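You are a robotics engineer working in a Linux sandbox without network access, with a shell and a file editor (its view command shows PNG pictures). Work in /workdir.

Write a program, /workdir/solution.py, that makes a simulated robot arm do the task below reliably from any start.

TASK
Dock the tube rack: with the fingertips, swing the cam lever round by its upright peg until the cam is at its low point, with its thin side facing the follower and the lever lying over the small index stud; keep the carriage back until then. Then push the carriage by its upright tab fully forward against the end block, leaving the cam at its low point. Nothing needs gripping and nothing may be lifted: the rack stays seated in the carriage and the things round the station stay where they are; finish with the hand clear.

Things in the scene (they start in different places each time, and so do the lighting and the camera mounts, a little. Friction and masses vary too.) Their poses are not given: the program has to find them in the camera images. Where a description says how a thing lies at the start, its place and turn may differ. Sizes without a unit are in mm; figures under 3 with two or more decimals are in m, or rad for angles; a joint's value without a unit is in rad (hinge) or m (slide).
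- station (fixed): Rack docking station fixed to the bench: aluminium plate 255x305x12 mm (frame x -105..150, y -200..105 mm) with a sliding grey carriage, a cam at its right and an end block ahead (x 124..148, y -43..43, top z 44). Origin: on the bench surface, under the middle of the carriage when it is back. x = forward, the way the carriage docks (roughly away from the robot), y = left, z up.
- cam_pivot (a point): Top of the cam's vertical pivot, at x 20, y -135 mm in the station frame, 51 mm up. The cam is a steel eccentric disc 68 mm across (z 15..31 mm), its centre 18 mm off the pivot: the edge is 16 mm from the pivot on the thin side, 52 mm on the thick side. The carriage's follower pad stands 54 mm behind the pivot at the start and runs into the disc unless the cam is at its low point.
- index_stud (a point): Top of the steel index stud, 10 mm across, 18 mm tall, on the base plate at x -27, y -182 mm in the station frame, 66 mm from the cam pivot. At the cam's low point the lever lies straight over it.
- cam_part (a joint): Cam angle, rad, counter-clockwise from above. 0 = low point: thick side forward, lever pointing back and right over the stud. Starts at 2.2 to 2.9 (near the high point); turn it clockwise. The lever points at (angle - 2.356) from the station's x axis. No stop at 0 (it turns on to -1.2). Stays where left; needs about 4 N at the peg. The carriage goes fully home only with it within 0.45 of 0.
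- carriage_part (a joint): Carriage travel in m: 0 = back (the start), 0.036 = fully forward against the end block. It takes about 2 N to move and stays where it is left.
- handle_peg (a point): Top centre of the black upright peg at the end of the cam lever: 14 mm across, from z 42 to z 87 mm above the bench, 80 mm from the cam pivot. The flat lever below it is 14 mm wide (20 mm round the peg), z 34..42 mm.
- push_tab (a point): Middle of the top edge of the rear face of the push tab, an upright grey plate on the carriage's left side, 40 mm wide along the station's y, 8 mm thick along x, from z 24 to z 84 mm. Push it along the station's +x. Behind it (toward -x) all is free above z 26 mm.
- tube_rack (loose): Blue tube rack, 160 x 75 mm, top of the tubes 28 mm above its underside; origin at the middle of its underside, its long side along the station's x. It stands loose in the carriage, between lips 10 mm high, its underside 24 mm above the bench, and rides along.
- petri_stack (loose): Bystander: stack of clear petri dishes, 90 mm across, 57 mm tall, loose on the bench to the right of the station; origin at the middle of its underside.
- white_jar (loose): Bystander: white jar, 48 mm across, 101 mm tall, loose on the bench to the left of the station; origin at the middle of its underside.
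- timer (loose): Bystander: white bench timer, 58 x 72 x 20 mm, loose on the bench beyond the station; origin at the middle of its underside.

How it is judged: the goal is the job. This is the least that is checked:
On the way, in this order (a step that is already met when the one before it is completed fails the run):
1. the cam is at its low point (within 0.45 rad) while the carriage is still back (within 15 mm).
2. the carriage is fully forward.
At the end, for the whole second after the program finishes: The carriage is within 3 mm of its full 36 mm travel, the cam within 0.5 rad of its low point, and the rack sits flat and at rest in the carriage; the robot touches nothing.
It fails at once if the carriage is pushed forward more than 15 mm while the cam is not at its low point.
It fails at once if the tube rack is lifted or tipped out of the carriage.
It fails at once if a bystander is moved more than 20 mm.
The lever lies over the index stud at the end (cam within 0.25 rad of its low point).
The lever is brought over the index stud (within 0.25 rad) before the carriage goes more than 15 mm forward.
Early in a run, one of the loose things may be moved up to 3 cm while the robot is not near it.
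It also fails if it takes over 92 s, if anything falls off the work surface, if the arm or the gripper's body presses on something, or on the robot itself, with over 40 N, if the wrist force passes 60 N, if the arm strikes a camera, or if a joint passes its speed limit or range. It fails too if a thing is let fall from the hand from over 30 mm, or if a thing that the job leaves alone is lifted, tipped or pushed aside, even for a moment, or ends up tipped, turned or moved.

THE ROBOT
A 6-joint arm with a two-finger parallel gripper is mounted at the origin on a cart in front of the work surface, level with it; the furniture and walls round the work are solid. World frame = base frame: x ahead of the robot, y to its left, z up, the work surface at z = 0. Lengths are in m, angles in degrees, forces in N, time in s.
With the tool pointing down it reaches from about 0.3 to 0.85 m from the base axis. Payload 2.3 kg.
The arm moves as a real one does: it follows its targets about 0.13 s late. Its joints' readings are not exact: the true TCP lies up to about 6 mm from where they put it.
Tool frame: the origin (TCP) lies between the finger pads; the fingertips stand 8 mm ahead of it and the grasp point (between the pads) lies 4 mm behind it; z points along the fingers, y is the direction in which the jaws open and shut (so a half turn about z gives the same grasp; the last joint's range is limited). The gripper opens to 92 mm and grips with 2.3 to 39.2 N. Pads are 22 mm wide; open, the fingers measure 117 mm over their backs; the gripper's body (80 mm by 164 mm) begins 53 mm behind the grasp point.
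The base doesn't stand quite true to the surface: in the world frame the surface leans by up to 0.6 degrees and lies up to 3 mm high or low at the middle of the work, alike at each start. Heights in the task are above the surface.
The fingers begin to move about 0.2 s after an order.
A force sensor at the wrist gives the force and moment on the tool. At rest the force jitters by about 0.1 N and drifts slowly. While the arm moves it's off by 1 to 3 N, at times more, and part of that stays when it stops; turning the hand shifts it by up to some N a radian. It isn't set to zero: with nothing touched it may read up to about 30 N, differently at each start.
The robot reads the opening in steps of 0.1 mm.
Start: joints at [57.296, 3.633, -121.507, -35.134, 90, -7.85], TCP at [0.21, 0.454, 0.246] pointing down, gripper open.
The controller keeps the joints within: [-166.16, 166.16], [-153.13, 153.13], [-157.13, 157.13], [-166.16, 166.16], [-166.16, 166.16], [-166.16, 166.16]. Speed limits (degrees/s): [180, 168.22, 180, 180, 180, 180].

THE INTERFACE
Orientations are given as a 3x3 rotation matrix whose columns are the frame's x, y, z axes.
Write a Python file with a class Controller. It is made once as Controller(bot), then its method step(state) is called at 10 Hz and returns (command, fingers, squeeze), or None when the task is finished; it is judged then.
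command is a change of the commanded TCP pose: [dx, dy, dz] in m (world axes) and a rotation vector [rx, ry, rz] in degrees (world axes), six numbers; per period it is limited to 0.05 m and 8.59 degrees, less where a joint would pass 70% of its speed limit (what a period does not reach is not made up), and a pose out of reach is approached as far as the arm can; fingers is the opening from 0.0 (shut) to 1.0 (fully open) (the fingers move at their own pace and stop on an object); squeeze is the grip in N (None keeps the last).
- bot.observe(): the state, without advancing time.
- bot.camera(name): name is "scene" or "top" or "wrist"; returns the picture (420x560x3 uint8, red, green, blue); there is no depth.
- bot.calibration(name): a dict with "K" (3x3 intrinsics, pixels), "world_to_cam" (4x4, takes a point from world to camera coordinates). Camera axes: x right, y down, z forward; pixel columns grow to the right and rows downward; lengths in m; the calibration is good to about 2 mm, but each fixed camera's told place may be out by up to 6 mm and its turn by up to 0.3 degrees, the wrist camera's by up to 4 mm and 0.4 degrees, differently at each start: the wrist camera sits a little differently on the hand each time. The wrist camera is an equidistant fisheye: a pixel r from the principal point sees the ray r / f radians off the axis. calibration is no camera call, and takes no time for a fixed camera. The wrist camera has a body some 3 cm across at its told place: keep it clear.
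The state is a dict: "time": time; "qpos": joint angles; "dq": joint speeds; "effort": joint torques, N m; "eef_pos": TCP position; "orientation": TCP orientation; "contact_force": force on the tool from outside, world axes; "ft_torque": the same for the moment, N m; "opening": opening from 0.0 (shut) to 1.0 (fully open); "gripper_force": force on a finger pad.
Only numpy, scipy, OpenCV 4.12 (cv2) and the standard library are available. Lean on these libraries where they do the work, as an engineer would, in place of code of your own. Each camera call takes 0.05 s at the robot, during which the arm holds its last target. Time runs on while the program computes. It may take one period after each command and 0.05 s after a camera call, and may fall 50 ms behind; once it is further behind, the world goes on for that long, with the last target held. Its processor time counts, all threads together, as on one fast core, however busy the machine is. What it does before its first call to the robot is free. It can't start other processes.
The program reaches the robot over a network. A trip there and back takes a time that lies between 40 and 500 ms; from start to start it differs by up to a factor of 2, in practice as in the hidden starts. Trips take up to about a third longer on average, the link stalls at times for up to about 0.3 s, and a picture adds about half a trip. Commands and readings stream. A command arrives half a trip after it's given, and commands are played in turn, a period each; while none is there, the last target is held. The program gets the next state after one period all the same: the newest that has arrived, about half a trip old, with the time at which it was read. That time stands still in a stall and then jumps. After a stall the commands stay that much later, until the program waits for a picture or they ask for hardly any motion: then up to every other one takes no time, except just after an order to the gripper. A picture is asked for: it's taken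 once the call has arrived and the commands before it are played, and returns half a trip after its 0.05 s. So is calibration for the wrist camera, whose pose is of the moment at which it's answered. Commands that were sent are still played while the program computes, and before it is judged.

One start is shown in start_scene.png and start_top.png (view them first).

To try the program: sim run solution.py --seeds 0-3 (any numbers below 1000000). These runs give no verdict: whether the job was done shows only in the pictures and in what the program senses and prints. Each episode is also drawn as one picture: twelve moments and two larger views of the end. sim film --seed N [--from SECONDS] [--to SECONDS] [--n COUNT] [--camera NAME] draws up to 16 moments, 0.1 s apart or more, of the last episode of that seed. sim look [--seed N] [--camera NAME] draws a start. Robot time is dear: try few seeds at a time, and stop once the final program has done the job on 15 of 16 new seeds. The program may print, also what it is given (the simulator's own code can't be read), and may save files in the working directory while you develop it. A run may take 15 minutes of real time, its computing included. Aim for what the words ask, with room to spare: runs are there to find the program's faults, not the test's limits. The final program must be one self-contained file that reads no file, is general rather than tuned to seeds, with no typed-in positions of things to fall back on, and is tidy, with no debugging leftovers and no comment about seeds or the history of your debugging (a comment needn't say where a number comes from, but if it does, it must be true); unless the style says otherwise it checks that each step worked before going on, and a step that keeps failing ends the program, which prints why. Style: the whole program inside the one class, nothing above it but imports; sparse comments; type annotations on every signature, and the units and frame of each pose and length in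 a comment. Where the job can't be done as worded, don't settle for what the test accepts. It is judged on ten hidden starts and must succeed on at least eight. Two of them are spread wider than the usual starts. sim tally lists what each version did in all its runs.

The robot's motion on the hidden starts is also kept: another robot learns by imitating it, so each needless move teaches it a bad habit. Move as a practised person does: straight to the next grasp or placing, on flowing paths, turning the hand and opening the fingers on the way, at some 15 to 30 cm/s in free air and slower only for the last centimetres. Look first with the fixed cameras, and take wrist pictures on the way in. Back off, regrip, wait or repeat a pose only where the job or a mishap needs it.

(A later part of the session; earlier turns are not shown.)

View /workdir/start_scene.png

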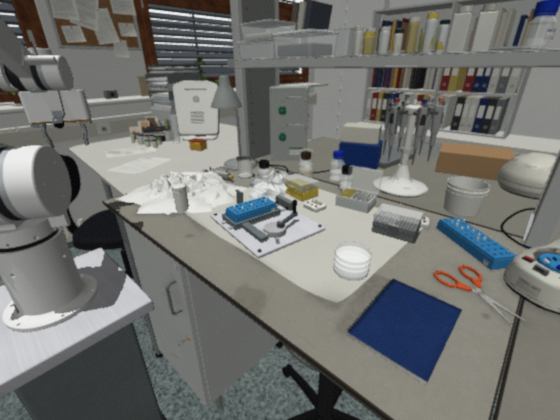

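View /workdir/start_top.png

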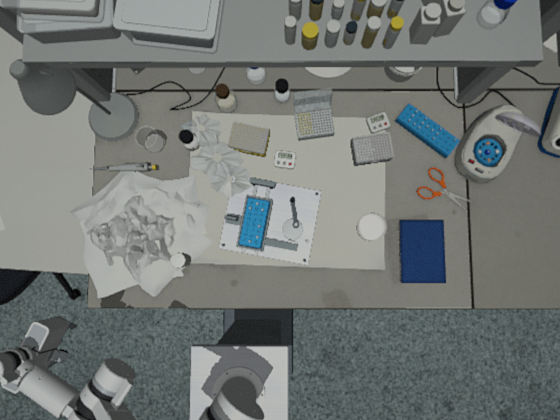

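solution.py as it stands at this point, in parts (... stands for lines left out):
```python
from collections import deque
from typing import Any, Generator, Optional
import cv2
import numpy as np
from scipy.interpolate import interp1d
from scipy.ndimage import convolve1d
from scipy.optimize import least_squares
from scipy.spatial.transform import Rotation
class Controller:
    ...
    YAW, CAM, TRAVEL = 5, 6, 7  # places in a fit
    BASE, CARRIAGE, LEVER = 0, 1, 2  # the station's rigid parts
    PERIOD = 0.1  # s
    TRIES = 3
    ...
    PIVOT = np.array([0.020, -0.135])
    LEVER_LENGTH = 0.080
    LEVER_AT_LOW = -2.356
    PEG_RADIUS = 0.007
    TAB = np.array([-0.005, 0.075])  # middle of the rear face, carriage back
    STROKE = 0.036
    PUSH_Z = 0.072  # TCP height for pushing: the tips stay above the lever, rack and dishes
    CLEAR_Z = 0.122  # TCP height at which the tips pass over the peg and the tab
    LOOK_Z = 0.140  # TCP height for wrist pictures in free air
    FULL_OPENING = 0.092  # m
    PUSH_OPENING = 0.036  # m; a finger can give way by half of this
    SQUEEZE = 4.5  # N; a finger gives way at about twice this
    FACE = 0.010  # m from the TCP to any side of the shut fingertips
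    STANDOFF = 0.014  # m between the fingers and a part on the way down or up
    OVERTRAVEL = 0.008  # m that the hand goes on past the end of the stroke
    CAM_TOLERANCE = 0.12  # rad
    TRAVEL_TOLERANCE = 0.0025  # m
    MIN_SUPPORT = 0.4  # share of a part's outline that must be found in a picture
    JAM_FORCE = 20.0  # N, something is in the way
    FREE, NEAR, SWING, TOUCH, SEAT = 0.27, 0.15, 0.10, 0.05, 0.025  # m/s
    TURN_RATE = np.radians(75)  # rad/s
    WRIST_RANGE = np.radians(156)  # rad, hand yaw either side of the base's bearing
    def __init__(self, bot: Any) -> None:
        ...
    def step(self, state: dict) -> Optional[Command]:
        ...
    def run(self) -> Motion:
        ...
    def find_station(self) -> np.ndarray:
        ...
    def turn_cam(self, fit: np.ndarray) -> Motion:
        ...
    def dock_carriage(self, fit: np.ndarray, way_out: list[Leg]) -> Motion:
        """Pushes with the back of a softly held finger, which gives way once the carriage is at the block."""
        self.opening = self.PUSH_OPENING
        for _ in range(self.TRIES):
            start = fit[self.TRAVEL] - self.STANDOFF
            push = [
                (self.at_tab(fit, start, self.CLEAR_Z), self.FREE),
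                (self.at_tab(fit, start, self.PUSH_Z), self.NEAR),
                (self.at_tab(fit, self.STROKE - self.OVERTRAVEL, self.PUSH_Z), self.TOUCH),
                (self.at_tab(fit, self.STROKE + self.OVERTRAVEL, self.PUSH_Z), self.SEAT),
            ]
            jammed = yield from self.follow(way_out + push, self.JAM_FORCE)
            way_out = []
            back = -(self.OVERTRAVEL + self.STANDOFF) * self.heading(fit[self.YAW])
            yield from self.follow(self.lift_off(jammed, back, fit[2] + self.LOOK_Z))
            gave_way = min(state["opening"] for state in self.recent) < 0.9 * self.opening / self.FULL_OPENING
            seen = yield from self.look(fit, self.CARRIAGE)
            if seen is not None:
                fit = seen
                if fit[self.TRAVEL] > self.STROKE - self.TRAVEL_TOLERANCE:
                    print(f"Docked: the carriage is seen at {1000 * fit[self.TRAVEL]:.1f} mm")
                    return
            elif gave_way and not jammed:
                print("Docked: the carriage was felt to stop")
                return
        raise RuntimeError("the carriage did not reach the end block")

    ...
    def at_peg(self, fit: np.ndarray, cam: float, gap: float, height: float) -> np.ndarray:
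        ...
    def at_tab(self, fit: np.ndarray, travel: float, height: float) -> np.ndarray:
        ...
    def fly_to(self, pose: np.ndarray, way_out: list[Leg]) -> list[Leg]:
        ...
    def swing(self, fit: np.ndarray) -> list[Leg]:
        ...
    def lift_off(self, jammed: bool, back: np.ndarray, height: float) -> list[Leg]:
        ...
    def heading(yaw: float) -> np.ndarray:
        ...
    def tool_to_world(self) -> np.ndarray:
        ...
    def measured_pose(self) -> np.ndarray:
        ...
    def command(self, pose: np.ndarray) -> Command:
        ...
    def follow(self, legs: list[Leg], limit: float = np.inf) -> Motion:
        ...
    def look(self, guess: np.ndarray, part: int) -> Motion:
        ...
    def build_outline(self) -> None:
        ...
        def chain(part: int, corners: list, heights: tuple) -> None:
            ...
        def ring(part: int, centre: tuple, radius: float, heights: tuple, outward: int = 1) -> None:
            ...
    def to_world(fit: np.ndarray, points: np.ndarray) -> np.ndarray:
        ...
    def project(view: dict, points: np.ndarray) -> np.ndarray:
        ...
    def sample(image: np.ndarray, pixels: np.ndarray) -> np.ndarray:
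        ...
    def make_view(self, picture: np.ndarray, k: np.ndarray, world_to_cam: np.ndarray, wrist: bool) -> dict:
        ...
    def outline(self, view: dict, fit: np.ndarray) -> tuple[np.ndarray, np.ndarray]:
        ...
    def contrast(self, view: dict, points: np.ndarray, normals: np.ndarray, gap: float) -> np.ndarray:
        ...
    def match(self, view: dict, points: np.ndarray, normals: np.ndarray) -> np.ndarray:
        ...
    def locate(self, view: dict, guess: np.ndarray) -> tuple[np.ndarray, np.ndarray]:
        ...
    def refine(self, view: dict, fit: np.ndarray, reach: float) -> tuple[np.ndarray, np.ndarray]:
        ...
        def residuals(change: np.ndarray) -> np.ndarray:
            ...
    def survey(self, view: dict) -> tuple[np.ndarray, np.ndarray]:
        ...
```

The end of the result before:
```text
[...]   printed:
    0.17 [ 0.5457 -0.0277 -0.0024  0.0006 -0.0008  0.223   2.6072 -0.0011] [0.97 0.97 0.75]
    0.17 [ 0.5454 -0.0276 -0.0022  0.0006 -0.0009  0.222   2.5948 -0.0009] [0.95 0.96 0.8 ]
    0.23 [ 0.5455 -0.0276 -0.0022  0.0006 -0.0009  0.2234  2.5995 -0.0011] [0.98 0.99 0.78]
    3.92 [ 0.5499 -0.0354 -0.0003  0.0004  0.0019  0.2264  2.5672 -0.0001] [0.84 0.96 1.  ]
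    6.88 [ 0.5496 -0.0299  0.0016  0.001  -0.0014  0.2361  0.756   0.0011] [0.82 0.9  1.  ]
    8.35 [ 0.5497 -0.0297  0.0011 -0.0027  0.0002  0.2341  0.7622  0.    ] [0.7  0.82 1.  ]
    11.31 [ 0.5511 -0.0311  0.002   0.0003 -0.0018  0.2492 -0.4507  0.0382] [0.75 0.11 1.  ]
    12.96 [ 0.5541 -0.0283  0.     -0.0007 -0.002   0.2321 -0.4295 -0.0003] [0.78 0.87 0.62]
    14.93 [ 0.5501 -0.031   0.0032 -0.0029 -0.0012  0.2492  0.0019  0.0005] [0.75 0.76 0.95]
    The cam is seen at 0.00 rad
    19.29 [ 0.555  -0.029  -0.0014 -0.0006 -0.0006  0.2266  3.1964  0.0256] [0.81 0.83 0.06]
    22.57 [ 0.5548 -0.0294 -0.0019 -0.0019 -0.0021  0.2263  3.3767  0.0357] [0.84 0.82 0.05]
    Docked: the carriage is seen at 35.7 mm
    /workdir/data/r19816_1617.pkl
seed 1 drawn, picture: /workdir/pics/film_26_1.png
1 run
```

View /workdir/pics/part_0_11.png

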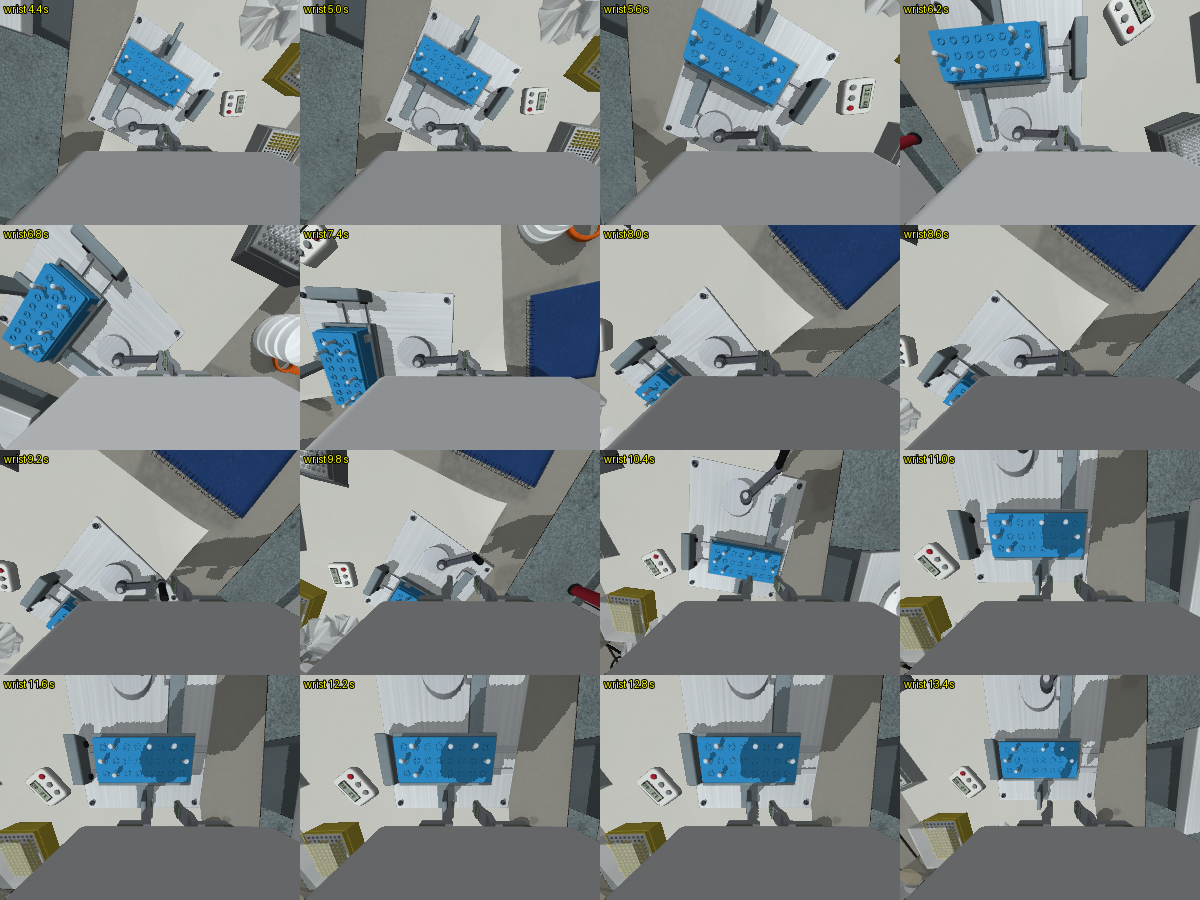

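```bash
cd /workdir; python3 - <<'E'
s=open('solution.py').read()
s=s.replace("            start = fit[self.TRAVEL] - self.STANDOFF\n","").replace("self.at_tab(fit, start,","self.at_tab(fit, -self.STANDOFF,")
open('solution.py','w').write(s)
E
awk 'length>120' solution.py; sed -n 1,245p solution.py; sim run solution.py --seeds 100-107
```

```text
from collections import deque
from typing import Any, Generator, Optional

import cv2
import numpy as np
from scipy.interpolate import interp1d
from scipy.ndimage import convolve1d
from scipy.optimize import least_squares
from scipy.spatial.transform import Rotation


class Controller:
    """Swings the cam lever over its stud with shut fingertips, then pushes the carriage home.

    Lengths are in m and angles in rad unless a comment says otherwise.
    A fit is [x, y, z, roll, pitch, yaw] of the station (world frame), cam angle, carriage travel.
    A pose is [x, y, z, yaw] of the TCP (world frame), pointing down; yaw is that of tool x.
    A leg is a pose to go to and the speed (m/s) to go there at.
    A view is a camera's calibration with the images made from one of its pictures.
    """

    Command = tuple[np.ndarray, float, float]
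    Motion = Generator[Command, None, Any]
    Leg = tuple[np.ndarray, float]

    YAW, CAM, TRAVEL = 5, 6, 7  # places in a fit
    BASE, CARRIAGE, LEVER = 0, 1, 2  # the station's rigid parts
    PERIOD = 0.1  # s
    TRIES = 3

    # Station frame, m and rad.
    PIVOT = np.array([0.020, -0.135])
    LEVER_LENGTH = 0.080
    LEVER_AT_LOW = -2.356
    PEG_RADIUS = 0.007
    TAB = np.array([-0.005, 0.075])  # middle of the rear face, carriage back
    STROKE = 0.036
    PUSH_Z = 0.072  # TCP height for pushing: the tips stay above the lever, rack and dishes
    CLEAR_Z = 0.122  # TCP height at which the tips pass over the peg and the tab
    LOOK_Z = 0.140  # TCP height for wrist pictures in free air

    FULL_OPENING = 0.092  # m
    PUSH_OPENING = 0.036  # m; a finger can give way by half of this
    SQUEEZE = 4.5  # N; a finger gives way at about twice this
    FACE = 0.010  # m from the TCP to any side of the shut fingertips
    STANDOFF = 0.014  # m between the fingers and a part on the way down or up
    OVERTRAVEL = 0.008  # m that the hand goes on past the end of the stroke
    CAM_TOLERANCE = 0.12  # rad
    TRAVEL_TOLERANCE = 0.0025  # m
    MIN_SUPPORT = 0.4  # share of a part's outline that must be found in a picture
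    JAM_FORCE = 20.0  # N, something is in the way

    FREE, NEAR, SWING, TOUCH, SEAT = 0.27, 0.15, 0.10, 0.05, 0.025  # m/s
    TURN_RATE = np.radians(75)  # rad/s
    WRIST_RANGE = np.radians(156)  # rad, hand yaw either side of the base's bearing

    def __init__(self, bot: Any) -> None:
        self.bot = bot
        self.build_outline()
        self.recent = deque(maxlen=18)  # the latest states
        self.opening = 0.0  # m, as ordered
        self.program = self.run()

    def step(self, state: dict) -> Optional[Command]:
        self.recent.append(state)
        try:
            return next(self.program, None)
        except RuntimeError as reason:
            print(f"Gave up: {reason}")
            return None

    # ---- The job ----

    def run(self) -> Motion:
        fit = self.find_station()
        wrist = self.bot.calibration("wrist")
        self.wrist_k = np.asarray(wrist["K"])
        self.tool_to_cam = wrist["world_to_cam"] @ self.tool_to_world()  # m, tool frame to wrist camera
        self.pose = self.measured_pose()  # from here on, the commanded pose
        self.attitude = Rotation.from_matrix(self.tool_to_world()[:3, :3])
        fit, way_out = yield from self.turn_cam(fit)
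        print(f"The cam is seen at {fit[self.CAM]:.2f} rad")
        yield from self.dock_carriage(fit, way_out)

    def find_station(self) -> np.ndarray:
        calibration = self.bot.calibration("top")
        for _ in range(self.TRIES):
            view = self.make_view(self.bot.camera("top"), calibration["K"], calibration["world_to_cam"], False)
            fit, support = self.survey(view)
            if support.min() >= self.MIN_SUPPORT:
                return fit
        raise RuntimeError("the station was not found in the top picture")

    def turn_cam(self, fit: np.ndarray) -> Motion:
        """Gives the station's fit and the legs that lift the hand away from the peg."""
        way_out, problem = [], ""
        for _ in range(self.TRIES):
            above = self.at_peg(fit, fit[self.CAM], self.STANDOFF, self.LOOK_Z)
            yield from self.follow(self.fly_to(above, way_out))
            way_out = []
            seen = yield from self.look(fit, self.LEVER)
            if seen is None:
                problem = "the wrist camera does not show the lever"
                continue
            fit = seen
            if abs(fit[self.CAM]) < self.CAM_TOLERANCE:
                return fit, way_out

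            problem = "the lever did not come to lie over the stud"
            jammed = yield from self.follow(self.swing(fit), self.JAM_FORCE)
            seen = None if jammed else (yield from self.look(fit, self.LEVER))
            back = np.sign(fit[self.CAM]) * self.STANDOFF * self.heading(self.pose[3])
            way_out = self.lift_off(jammed, back, fit[2] + self.CLEAR_Z)
            if seen is None:
                continue
            fit[self.CAM] = seen[self.CAM]
            if abs(fit[self.CAM]) < self.CAM_TOLERANCE:
                # The hand faced nearly opposite ways in the two pictures: their mean cancels the mount's error.
                pivot = np.r_[self.PIVOT, self.PUSH_Z]
                fit[:2] += (self.to_world(seen, pivot) - self.to_world(fit, pivot))[:2] / 2
                return fit, way_out
        yield from self.follow(way_out)
        raise RuntimeError(problem)

    def dock_carriage(self, fit: np.ndarray, way_out: list[Leg]) -> Motion:
        """Pushes with the back of a softly held finger, which gives way once the carriage is at the block."""
        self.opening = self.PUSH_OPENING
        for _ in range(self.TRIES):
            push = [
                (self.at_tab(fit, -self.STANDOFF, self.CLEAR_Z), self.FREE),
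                (self.at_tab(fit, -self.STANDOFF, self.PUSH_Z), self.NEAR),
                (self.at_tab(fit, self.STROKE - self.OVERTRAVEL, self.PUSH_Z), self.TOUCH),
                (self.at_tab(fit, self.STROKE + self.OVERTRAVEL, self.PUSH_Z), self.SEAT),
            ]
            jammed = yield from self.follow(way_out + push, self.JAM_FORCE)
            way_out = []
            back = -(self.OVERTRAVEL + self.STANDOFF) * self.heading(fit[self.YAW])
            yield from self.follow(self.lift_off(jammed, back, fit[2] + self.LOOK_Z))
            gave_way = min(state["opening"] for state in self.recent) < 0.9 * self.opening / self.FULL_OPENING
            seen = yield from self.look(fit, self.CARRIAGE)
            if seen is not None:
                fit = seen
                if fit[self.TRAVEL] > self.STROKE - self.TRAVEL_TOLERANCE:
                    print(f"Docked: the carriage is seen at {1000 * fit[self.TRAVEL]:.1f} mm")
                    return
            elif gave_way and not jammed:
                print("Docked: the carriage was felt to stop")
                return
        raise RuntimeError("the carriage did not reach the end block")

    # ---- Paths ----

    def at_peg(self, fit: np.ndarray, cam: float, gap: float, height: float) -> np.ndarray:
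        """Pose gap (m) behind the peg at a cam angle on its way to the low point; height (m) in the station frame."""
        lever = cam + self.LEVER_AT_LOW
        tip = self.PIVOT + self.LEVER_LENGTH * np.array([np.cos(lever), np.sin(lever)])
        peg = self.to_world(fit, np.r_[tip, height])
        bearing = np.arctan2(peg[1], peg[0])
        yaw = bearing + np.clip(fit[self.YAW] + lever + np.pi / 2 - bearing, -self.WRIST_RANGE, self.WRIST_RANGE)
        reach = np.sign(fit[self.CAM]) * (self.PEG_RADIUS + self.FACE + gap)
        return np.r_[peg, yaw] + reach * self.heading(yaw)

    def at_tab(self, fit: np.ndarray, travel: float, height: float) -> np.ndarray:
        """Pose with a finger's back on the tab at a carriage travel (m); height (m) in the station frame."""
        place = self.TAB + (travel - self.FACE - self.PUSH_OPENING / 2, 0)
        return np.r_[self.to_world(fit, np.r_[place, height]), fit[self.YAW] - np.pi / 2]

    def fly_to(self, pose: np.ndarray, way_out: list[Leg]) -> list[Leg]:
        """The way out, then a straight flight that eases off over its last 2 cm."""
        way = pose - (way_out[-1][0] if way_out else self.pose)
        near = pose - way * 0.02 / max(np.linalg.norm(way[:3]), 0.02)
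        return way_out + [(near, self.FREE), (pose, self.SWING)]

    def swing(self, fit: np.ndarray) -> list[Leg]:
        cam = fit[self.CAM]
        legs = [(self.at_peg(fit, cam, self.STANDOFF, height), self.NEAR) for height in (self.CLEAR_Z, self.PUSH_Z)]
        for angle in np.linspace(cam, 0, 40):
            speed = self.SWING if 0.1 < abs(angle) < abs(cam) else self.TOUCH
            legs.append((self.at_peg(fit, angle, 0, self.PUSH_Z), speed))
        return legs

    def lift_off(self, jammed: bool, back: np.ndarray, height: float) -> list[Leg]:
        """Draws back by a shift of pose, then rises to a height (m, world frame)."""
        here = self.measured_pose() if jammed else self.pose
        top = here + back
        top[2] = height
        return [(here + 0.8 * back, self.SWING), (top, self.NEAR)]

    @staticmethod
    def heading(yaw: float) -> np.ndarray:
        """A level shift of pose by 1 m toward a yaw (world frame)."""
        return np.array([np.cos(yaw), np.sin(yaw), 0, 0])

    # ---- Motion ----

    def tool_to_world(self) -> np.ndarray:
        """The measured 4x4 transform (m) from the tool frame to the world frame."""
        state = self.bot.observe()
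        return np.vstack([np.column_stack([state["orientation"], state["eef_pos"]]), (0, 0, 0, 1)])

    def measured_pose(self) -> np.ndarray:
        tool = self.tool_to_world()
        return np.r_[tool[:3, 3], np.arctan2(tool[1, 0], tool[0, 0])]

    def command(self, pose: np.ndarray) -> Command:
        """The command that takes the target to a pose: its change in m and degrees, world axes."""
        attitude = Rotation.from_euler("xz", [np.pi, pose[3]])
        change = np.r_[pose[:3] - self.pose[:3], (attitude * self.attitude.inv()).as_rotvec(degrees=True)]
        self.pose, self.attitude = pose, attitude
        return change, self.opening / self.FULL_OPENING, self.SQUEEZE

    def follow(self, legs: list[Leg], limit: float = np.inf) -> Motion:
        """Flows through the legs, rounding their corners; gives True if a rise in force over limit (N) ended it."""
        if not legs:
            return False
        poses = np.array([self.pose, *(pose for pose, _ in legs)])
        steps = np.diff(poses, axis=0)
        spans = np.linalg.norm(steps[:, :3], axis=1) / [speed for _, speed in legs]
        times = np.r_[0, np.cumsum(np.maximum(spans, np.abs(steps[:, 3]) / self.TURN_RATE) + 1e-6)]
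        clock = np.arange(-self.PERIOD, times[-1] + 3 * self.PERIOD, self.PERIOD)
        path = interp1d(times, poses, axis=0)(np.clip(clock, 0, times[-1]))
        for pose in convolve1d(path, np.array([1, 3, 4, 3, 1]) / 12, axis=0, mode="nearest"):
            forces = [state["contact_force"] for state in self.recent]
            if np.linalg.norm(forces[-1] - np.median(forces, axis=0)) > limit:
                return True
            yield self.command(pose)
        return False

    def look(self, guess: np.ndarray, part: int) -> Motion:
        """Gives the fit from a wrist picture, or None if the base or the part does not show."""
        yield self.command(self.pose)  # the arm catches up with its target
        picture = self.bot.camera("wrist")
        world_to_cam = self.tool_to_cam @ np.linalg.inv(self.tool_to_world())
        fit, support = self.locate(self.make_view(picture, self.wrist_k, world_to_cam, True), guess)
        return fit if min(support[self.BASE], support[part]) >= self.MIN_SUPPORT else None

    # ---- Vision ----

    def build_outline(self) -> None:
        """Samples the outlines of the station's upright prisms; normals point from dark to light."""
        rows = []

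        # Arguments in mm: station frame, or for the lever about the pivot with x along the lever.
        def chain(part: int, corners: list, heights: tuple) -> None:
            for start, end in zip(corners, corners[1:]):
seed 100: ran (15.12 s, 0.11 s of it while the program computed)
  peaks (forces smoothed over 0.04 s; joint_speed as a share of its limit): {'wrist_N': 12.22, 'joint_speed': 0.39}
  printed:
    The cam is seen at 0.02 rad
    Docked: the carriage is seen at 36.0 mm
seed 101: ran (15.57 s, 0.07 s of it while the program computed)
  peaks (forces smoothed over 0.04 s; joint_speed as a share of its limit): {'wrist_N': 12.21, 'joint_speed': 0.37}
  printed:
    The cam is seen at 0.03 rad
    Docked: the carriage is seen at 36.2 mm
seed 102: ran (15.32 s, 0.24 s of it while the program computed)
  peaks (forces smoothed over 0.04 s; joint_speed as a share of its limit): {'wrist_N': 12.04, 'joint_speed': 0.38}
  printed:
    The cam is seen at -0.01 rad
    Docked: the carriage is seen at 36.3 mm
seed 103: ran (15.14 s, 0.22 s of it while the program computed)
  peaks (forces smoothed over 0.04 s; joint_speed as a share of its limit): {'wrist_N': 12.79, 'joint_speed': 0.35}
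  printed:
    The cam is seen at 0.03 rad
    Docked: the carriage is seen at 36.0 mm
seed 104: ran (15.07 s, 0.06 s of it while the program computed)
  peaks (forces smoothed over 0.04 s; joint_speed as a share of its limit): {'wrist_N': 12.78, 'joint_speed': 0.39}
  printed:
    The cam is seen at -0.01 rad
    Docked: the carriage is seen at 35.9 mm
seed 105: ran (14.62 s, 0.05 s of it while the program computed)
  peaks (forces smoothed over 0.04 s; joint_speed as a share of its limit): {'wrist_N': 13.09, 'joint_speed': 0.44}
  printed:
    The cam is seen at 0.03 rad
    Docked: the carriage is seen at 36.0 mm
seed 106: ran (14.54 s, 0.06 s of it while the program computed)
  peaks (forces smoothed over 0.04 s; joint_speed as a share of its limit): {'wrist_N': 13.13, 'joint_speed': 0.42}
  printed:
    The cam is seen at -0.03 rad
    Docked: the carriage is seen at 36.0 mm
seed 107: ran (14.55 s, 0.1 s of it while the program computed)
  peaks (forces smoothed over 0.04 s; joint_speed as a share of its limit): {'wrist_N': 12.89, 'joint_speed': 0.4}
  printed:
    The cam is seen at -0.01 rad
    Docked: the carriage is seen at 35.8 mm
seed 100 drawn, picture: /workdir/pics/film_34_100.png
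seed 101 drawn, picture: /workdir/pics/film_34_101.png
seed 102 drawn, picture: /workdir/pics/film_34_102.png
seed 103 drawn, picture: /workdir/pics/film_34_103.png
seed 104 drawn, picture: /workdir/pics/film_34_104.png
seed 105 drawn, picture: /workdir/pics/film_34_105.png
seed 106 drawn, picture: /workdir/pics/film_34_106.png
seed 107 drawn, picture: /workdir/pics/film_34_107.png
8 run
```

```bash
cd /workdir; sim run solution.py --seeds 108-115 | grep -v drawn; python3 - <<'E'
import cv2,glob
fs=sorted(glob.glob('pics/film_*_1[01][0-9].png'),key=lambda f:f[-7:]);print(len(fs))
T=[]
for f in fs:
    im=cv2.imread(f);t=im[675:1000,60:540].copy();cv2.putText(t,f[-7:-4],(5,20),0,.7,(0,255,255),2);T.append(t)
cv2.imwrite('z.png',cv2.vconcat([cv2.hconcat(T[i:i+4]) for i in range(0,16,4)]))
T=[cv2.resize(cv2.imread(f)[800:1000,760:1040],None,fx=1.7,fy=1.7,interpolation=cv2.INTER_CUBIC) for f in fs]
cv2.imwrite('z2.png',cv2.vconcat([cv2.hconcat(T[i:i+4]) for i in range(0,16,4)]))
E
sim tally
```

View /workdir/z.png

View /workdir/z2.png

```text
seed 108: ran (15.24 s, 0.24 s of it while the program computed)
  peaks (forces smoothed over 0.04 s; joint_speed as a share of its limit): {'wrist_N': 12.31, 'joint_speed': 0.38}
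  printed:
    The cam is seen at -0.01 rad
    Docked: the carriage is seen at 36.1 mm
seed 109: ran (14.84 s)
  peaks (forces smoothed over 0.04 s; joint_speed as a share of its limit): {'wrist_N': 12.34, 'joint_speed': 0.4}
  printed:
    The cam is seen at 0.01 rad
    Docked: the carriage is seen at 36.2 mm
seed 110: ran (14.83 s, 0.12 s of it while the program computed)
  peaks (forces smoothed over 0.04 s; joint_speed as a share of its limit): {'wrist_N': 12.62, 'joint_speed': 0.38}
  printed:
    The cam is seen at -0.00 rad
    Docked: the carriage is seen at 36.2 mm
seed 111: ran (15.06 s, 0.16 s of it while the program computed)
  peaks (forces smoothed over 0.04 s; joint_speed as a share of its limit): {'wrist_N': 12.88, 'joint_speed': 0.38}
  printed:
    The cam is seen at -0.00 rad
    Docked: the carriage is seen at 36.0 mm
seed 112: ran (14.22 s)
  peaks (forces smoothed over 0.04 s; joint_speed as a share of its limit): {'wrist_N': 12.91, 'joint_speed': 0.43}
  printed:
    The cam is seen at 0.01 rad
    Docked: the carriage is seen at 36.0 mm
seed 113: ran (15.09 s, 0.05 s of it while the program computed)
  peaks (forces smoothed over 0.04 s; joint_speed as a share of its limit): {'wrist_N': 13.16, 'joint_speed': 0.4}
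  printed:
    The cam is seen at -0.02 rad
    Docked: the carriage is seen at 36.4 mm
seed 114: ran (15.07 s, 0.11 s of it while the program computed)
  peaks (forces smoothed over 0.04 s; joint_speed as a share of its limit): {'wrist_N': 12.72, 'joint_speed': 0.38}
  printed:
    The cam is seen at 0.02 rad
    Docked: the carriage is seen at 35.7 mm
seed 115: ran (14.98 s, 0.16 s of it while the program computed)
  peaks (forces smoothed over 0.04 s; joint_speed as a share of its limit): {'wrist_N': 12.82, 'joint_speed': 0.36}
  printed:
    The cam is seen at -0.03 rad
    Docked: the carriage is seen at 35.6 mm
8 run
16
version 1, probe.py: 8 runs, on seeds 0-7; peak wrist force 0 N, highest fall 0 mm, largest shift of a thing to be left alone 0 mm
version 2, probe2.py: 2 runs, on seeds 0-1; peak wrist force 0 N, highest fall 0 mm, largest shift of a thing to be left alone 0 mm
version 3, dev.py: 2 runs, on seeds 0-1; peak wrist force 56 N, highest fall 0 mm, largest shift of a thing to be left alone 0 mm
version 4, dev.py: 6 runs, on seeds 2-7; peak wrist force 27 N, highest fall 0 mm, largest shift of a thing to be left alone 0 mm
version 5, dev.py: 1 runs, on seeds 3; peak wrist force 11 N, highest fall 0 mm, largest shift of a thing to be left alone 0 mm
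version 6, dev.py: 6 runs, on seeds 8-13; peak wrist force 13 N, highest fall 0 mm, largest shift of a thing to be left alone 0 mm
version 7, dev.py: 1 runs, on seeds 1; peak wrist force 12 N, highest fall 0 mm, largest shift of a thing to be left alone 0 mm
version 8, solution.py as it stands: 16 runs, on seeds 100-115; peak wrist force 13 N, highest fall 0 mm, largest shift of a thing to be left alone 0 mm
```

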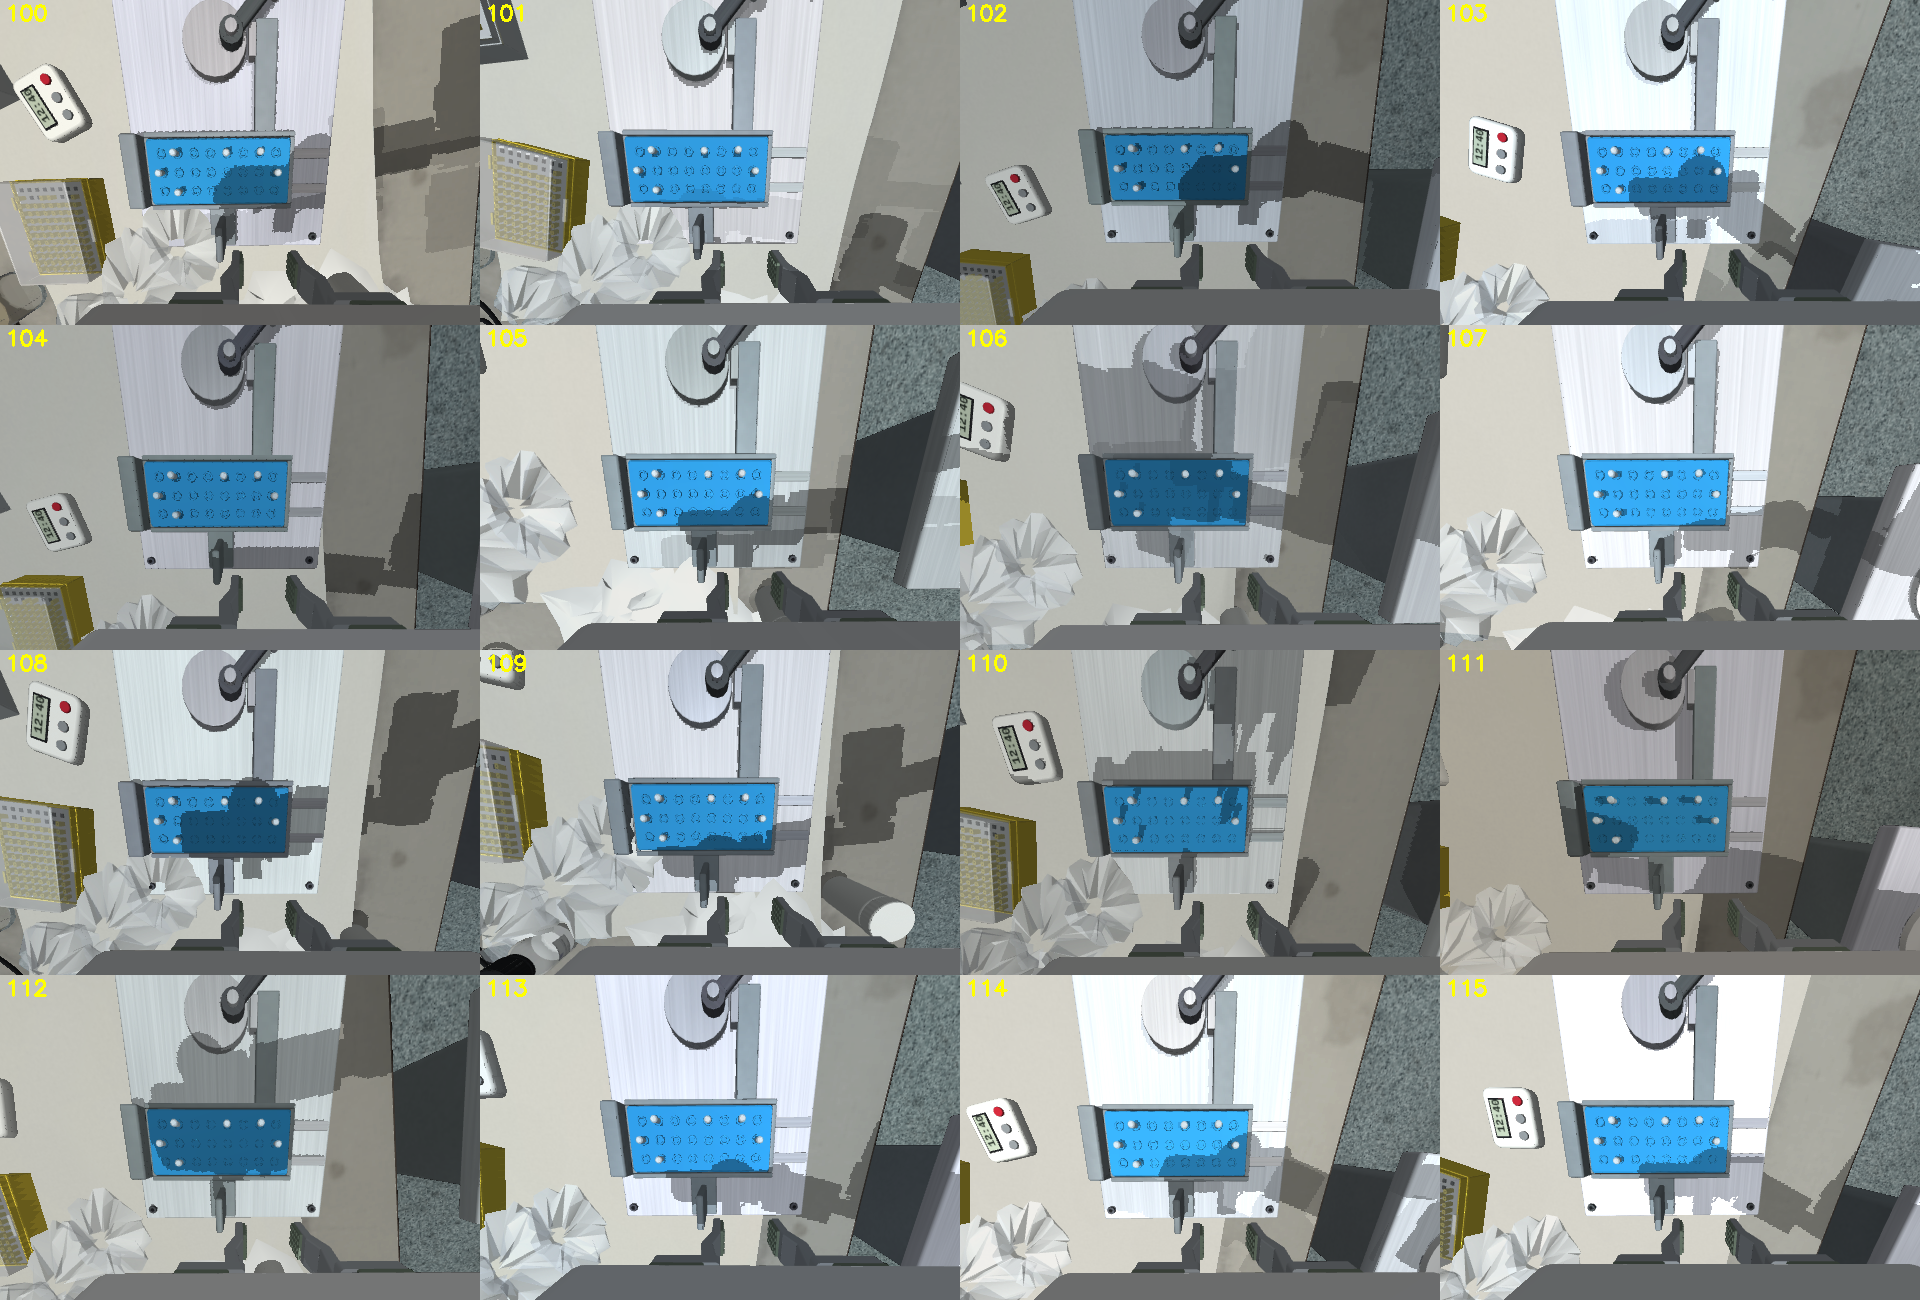

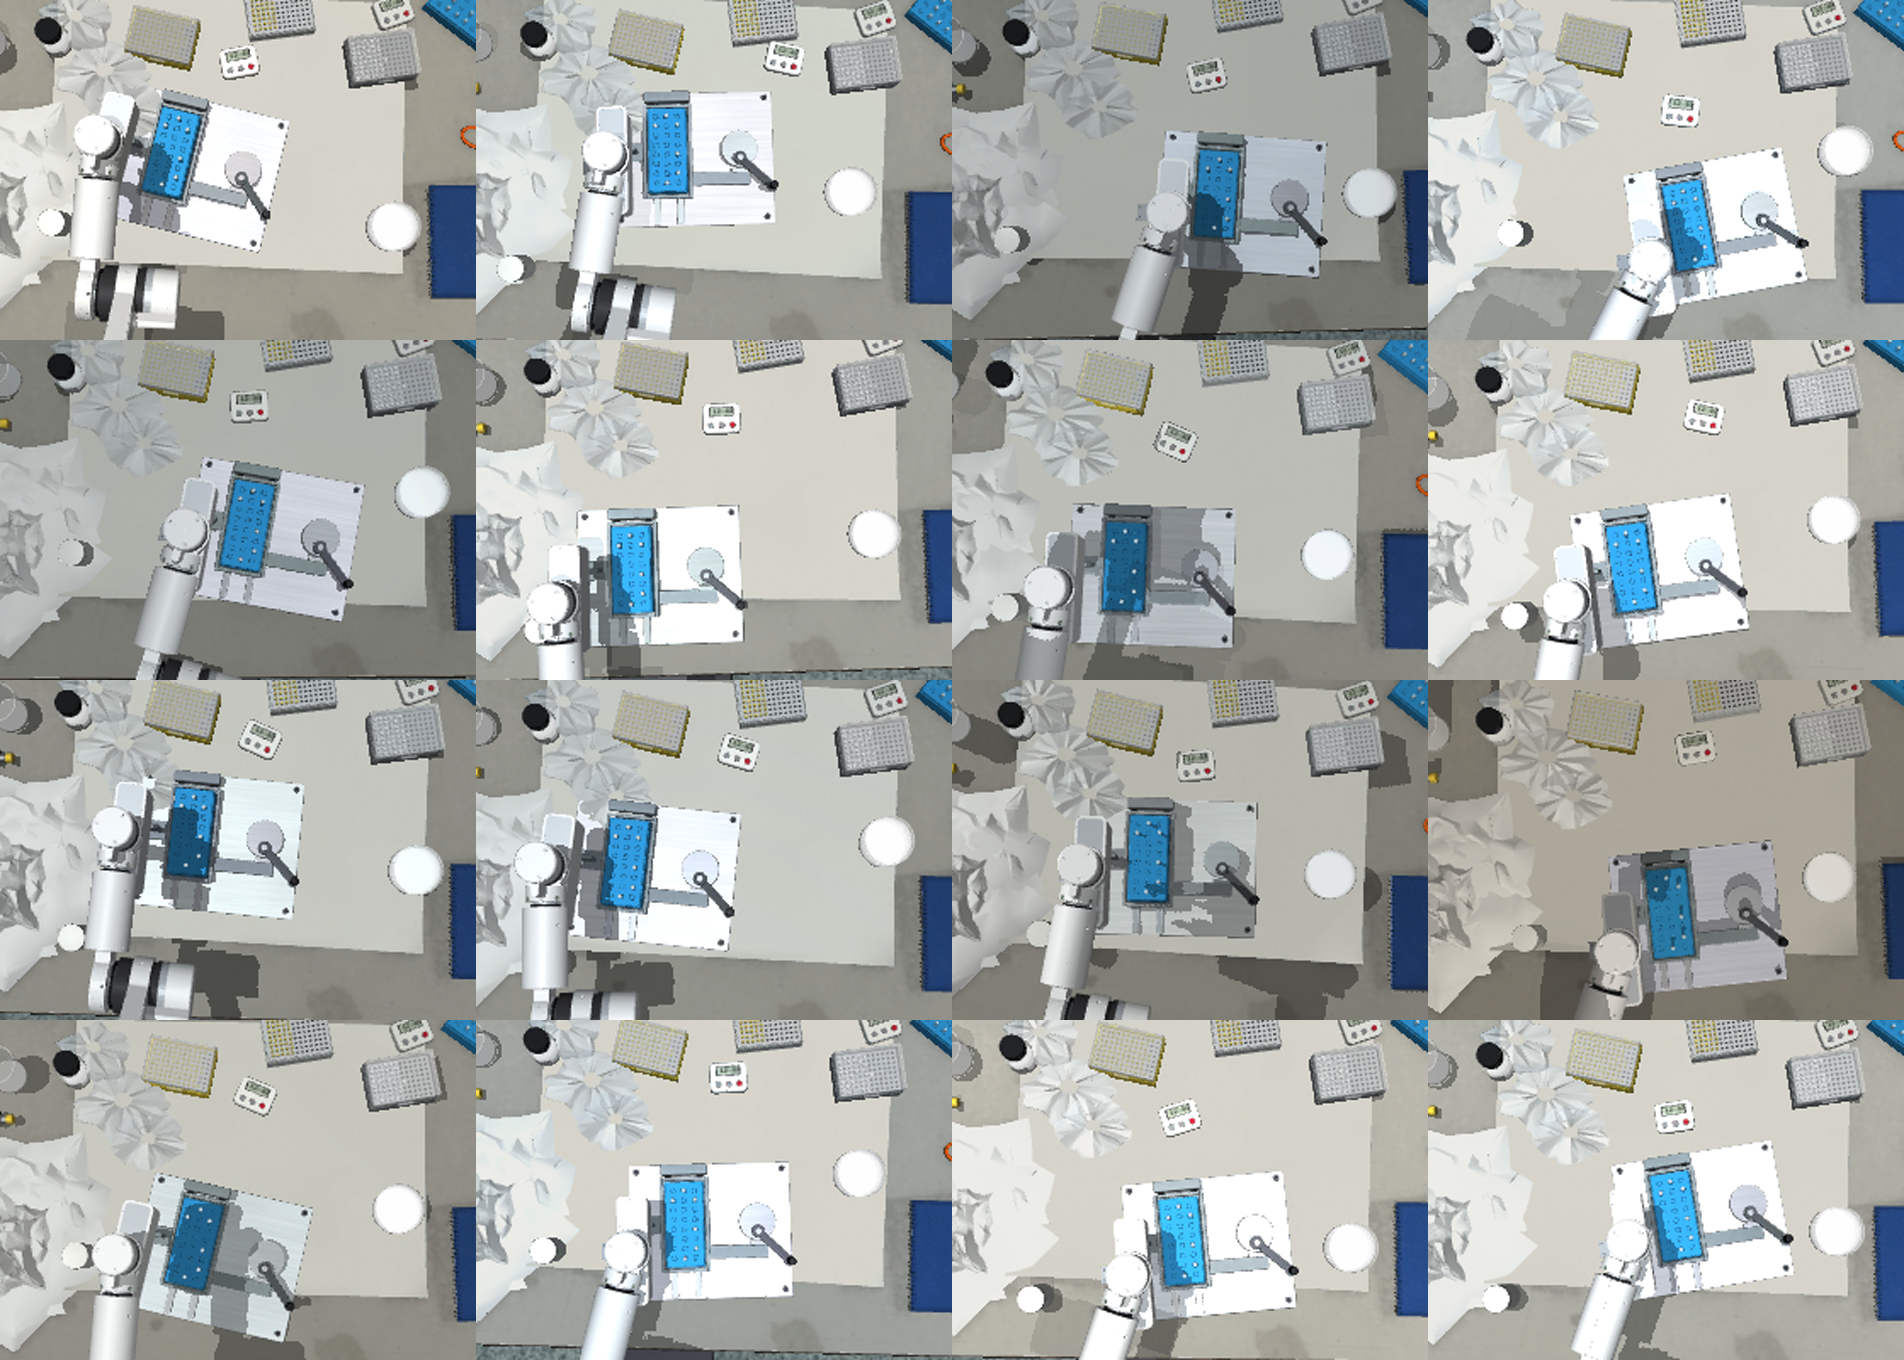

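```bash
cd /workdir; rm -rf data old __pycache__ dev.py tail*.py probe*.py t.py tv.py v*.py ev.py lg.py z*.png; grep -nE "dbg|seed|pickle|open\(|print" solution.py; ls; sim tally | tail -1
```

```text
69:            print(f"Gave up: {reason}")
82:        print(f"The cam is seen at {fit[self.CAM]:.2f} rad")
144:                    print(f"Docked: the carriage is seen at {1000 * fit[self.TRAVEL]:.1f} mm")
147:                print("Docked: the carriage was felt to stop")
pics
solution.py
start_scene.png
start_top.png
version 8, solution.py as it stands: 16 runs, on seeds 100-115; peak wrist force 13 N, highest fall 0 mm, largest shift of a thing to be left alone 0 mm
```

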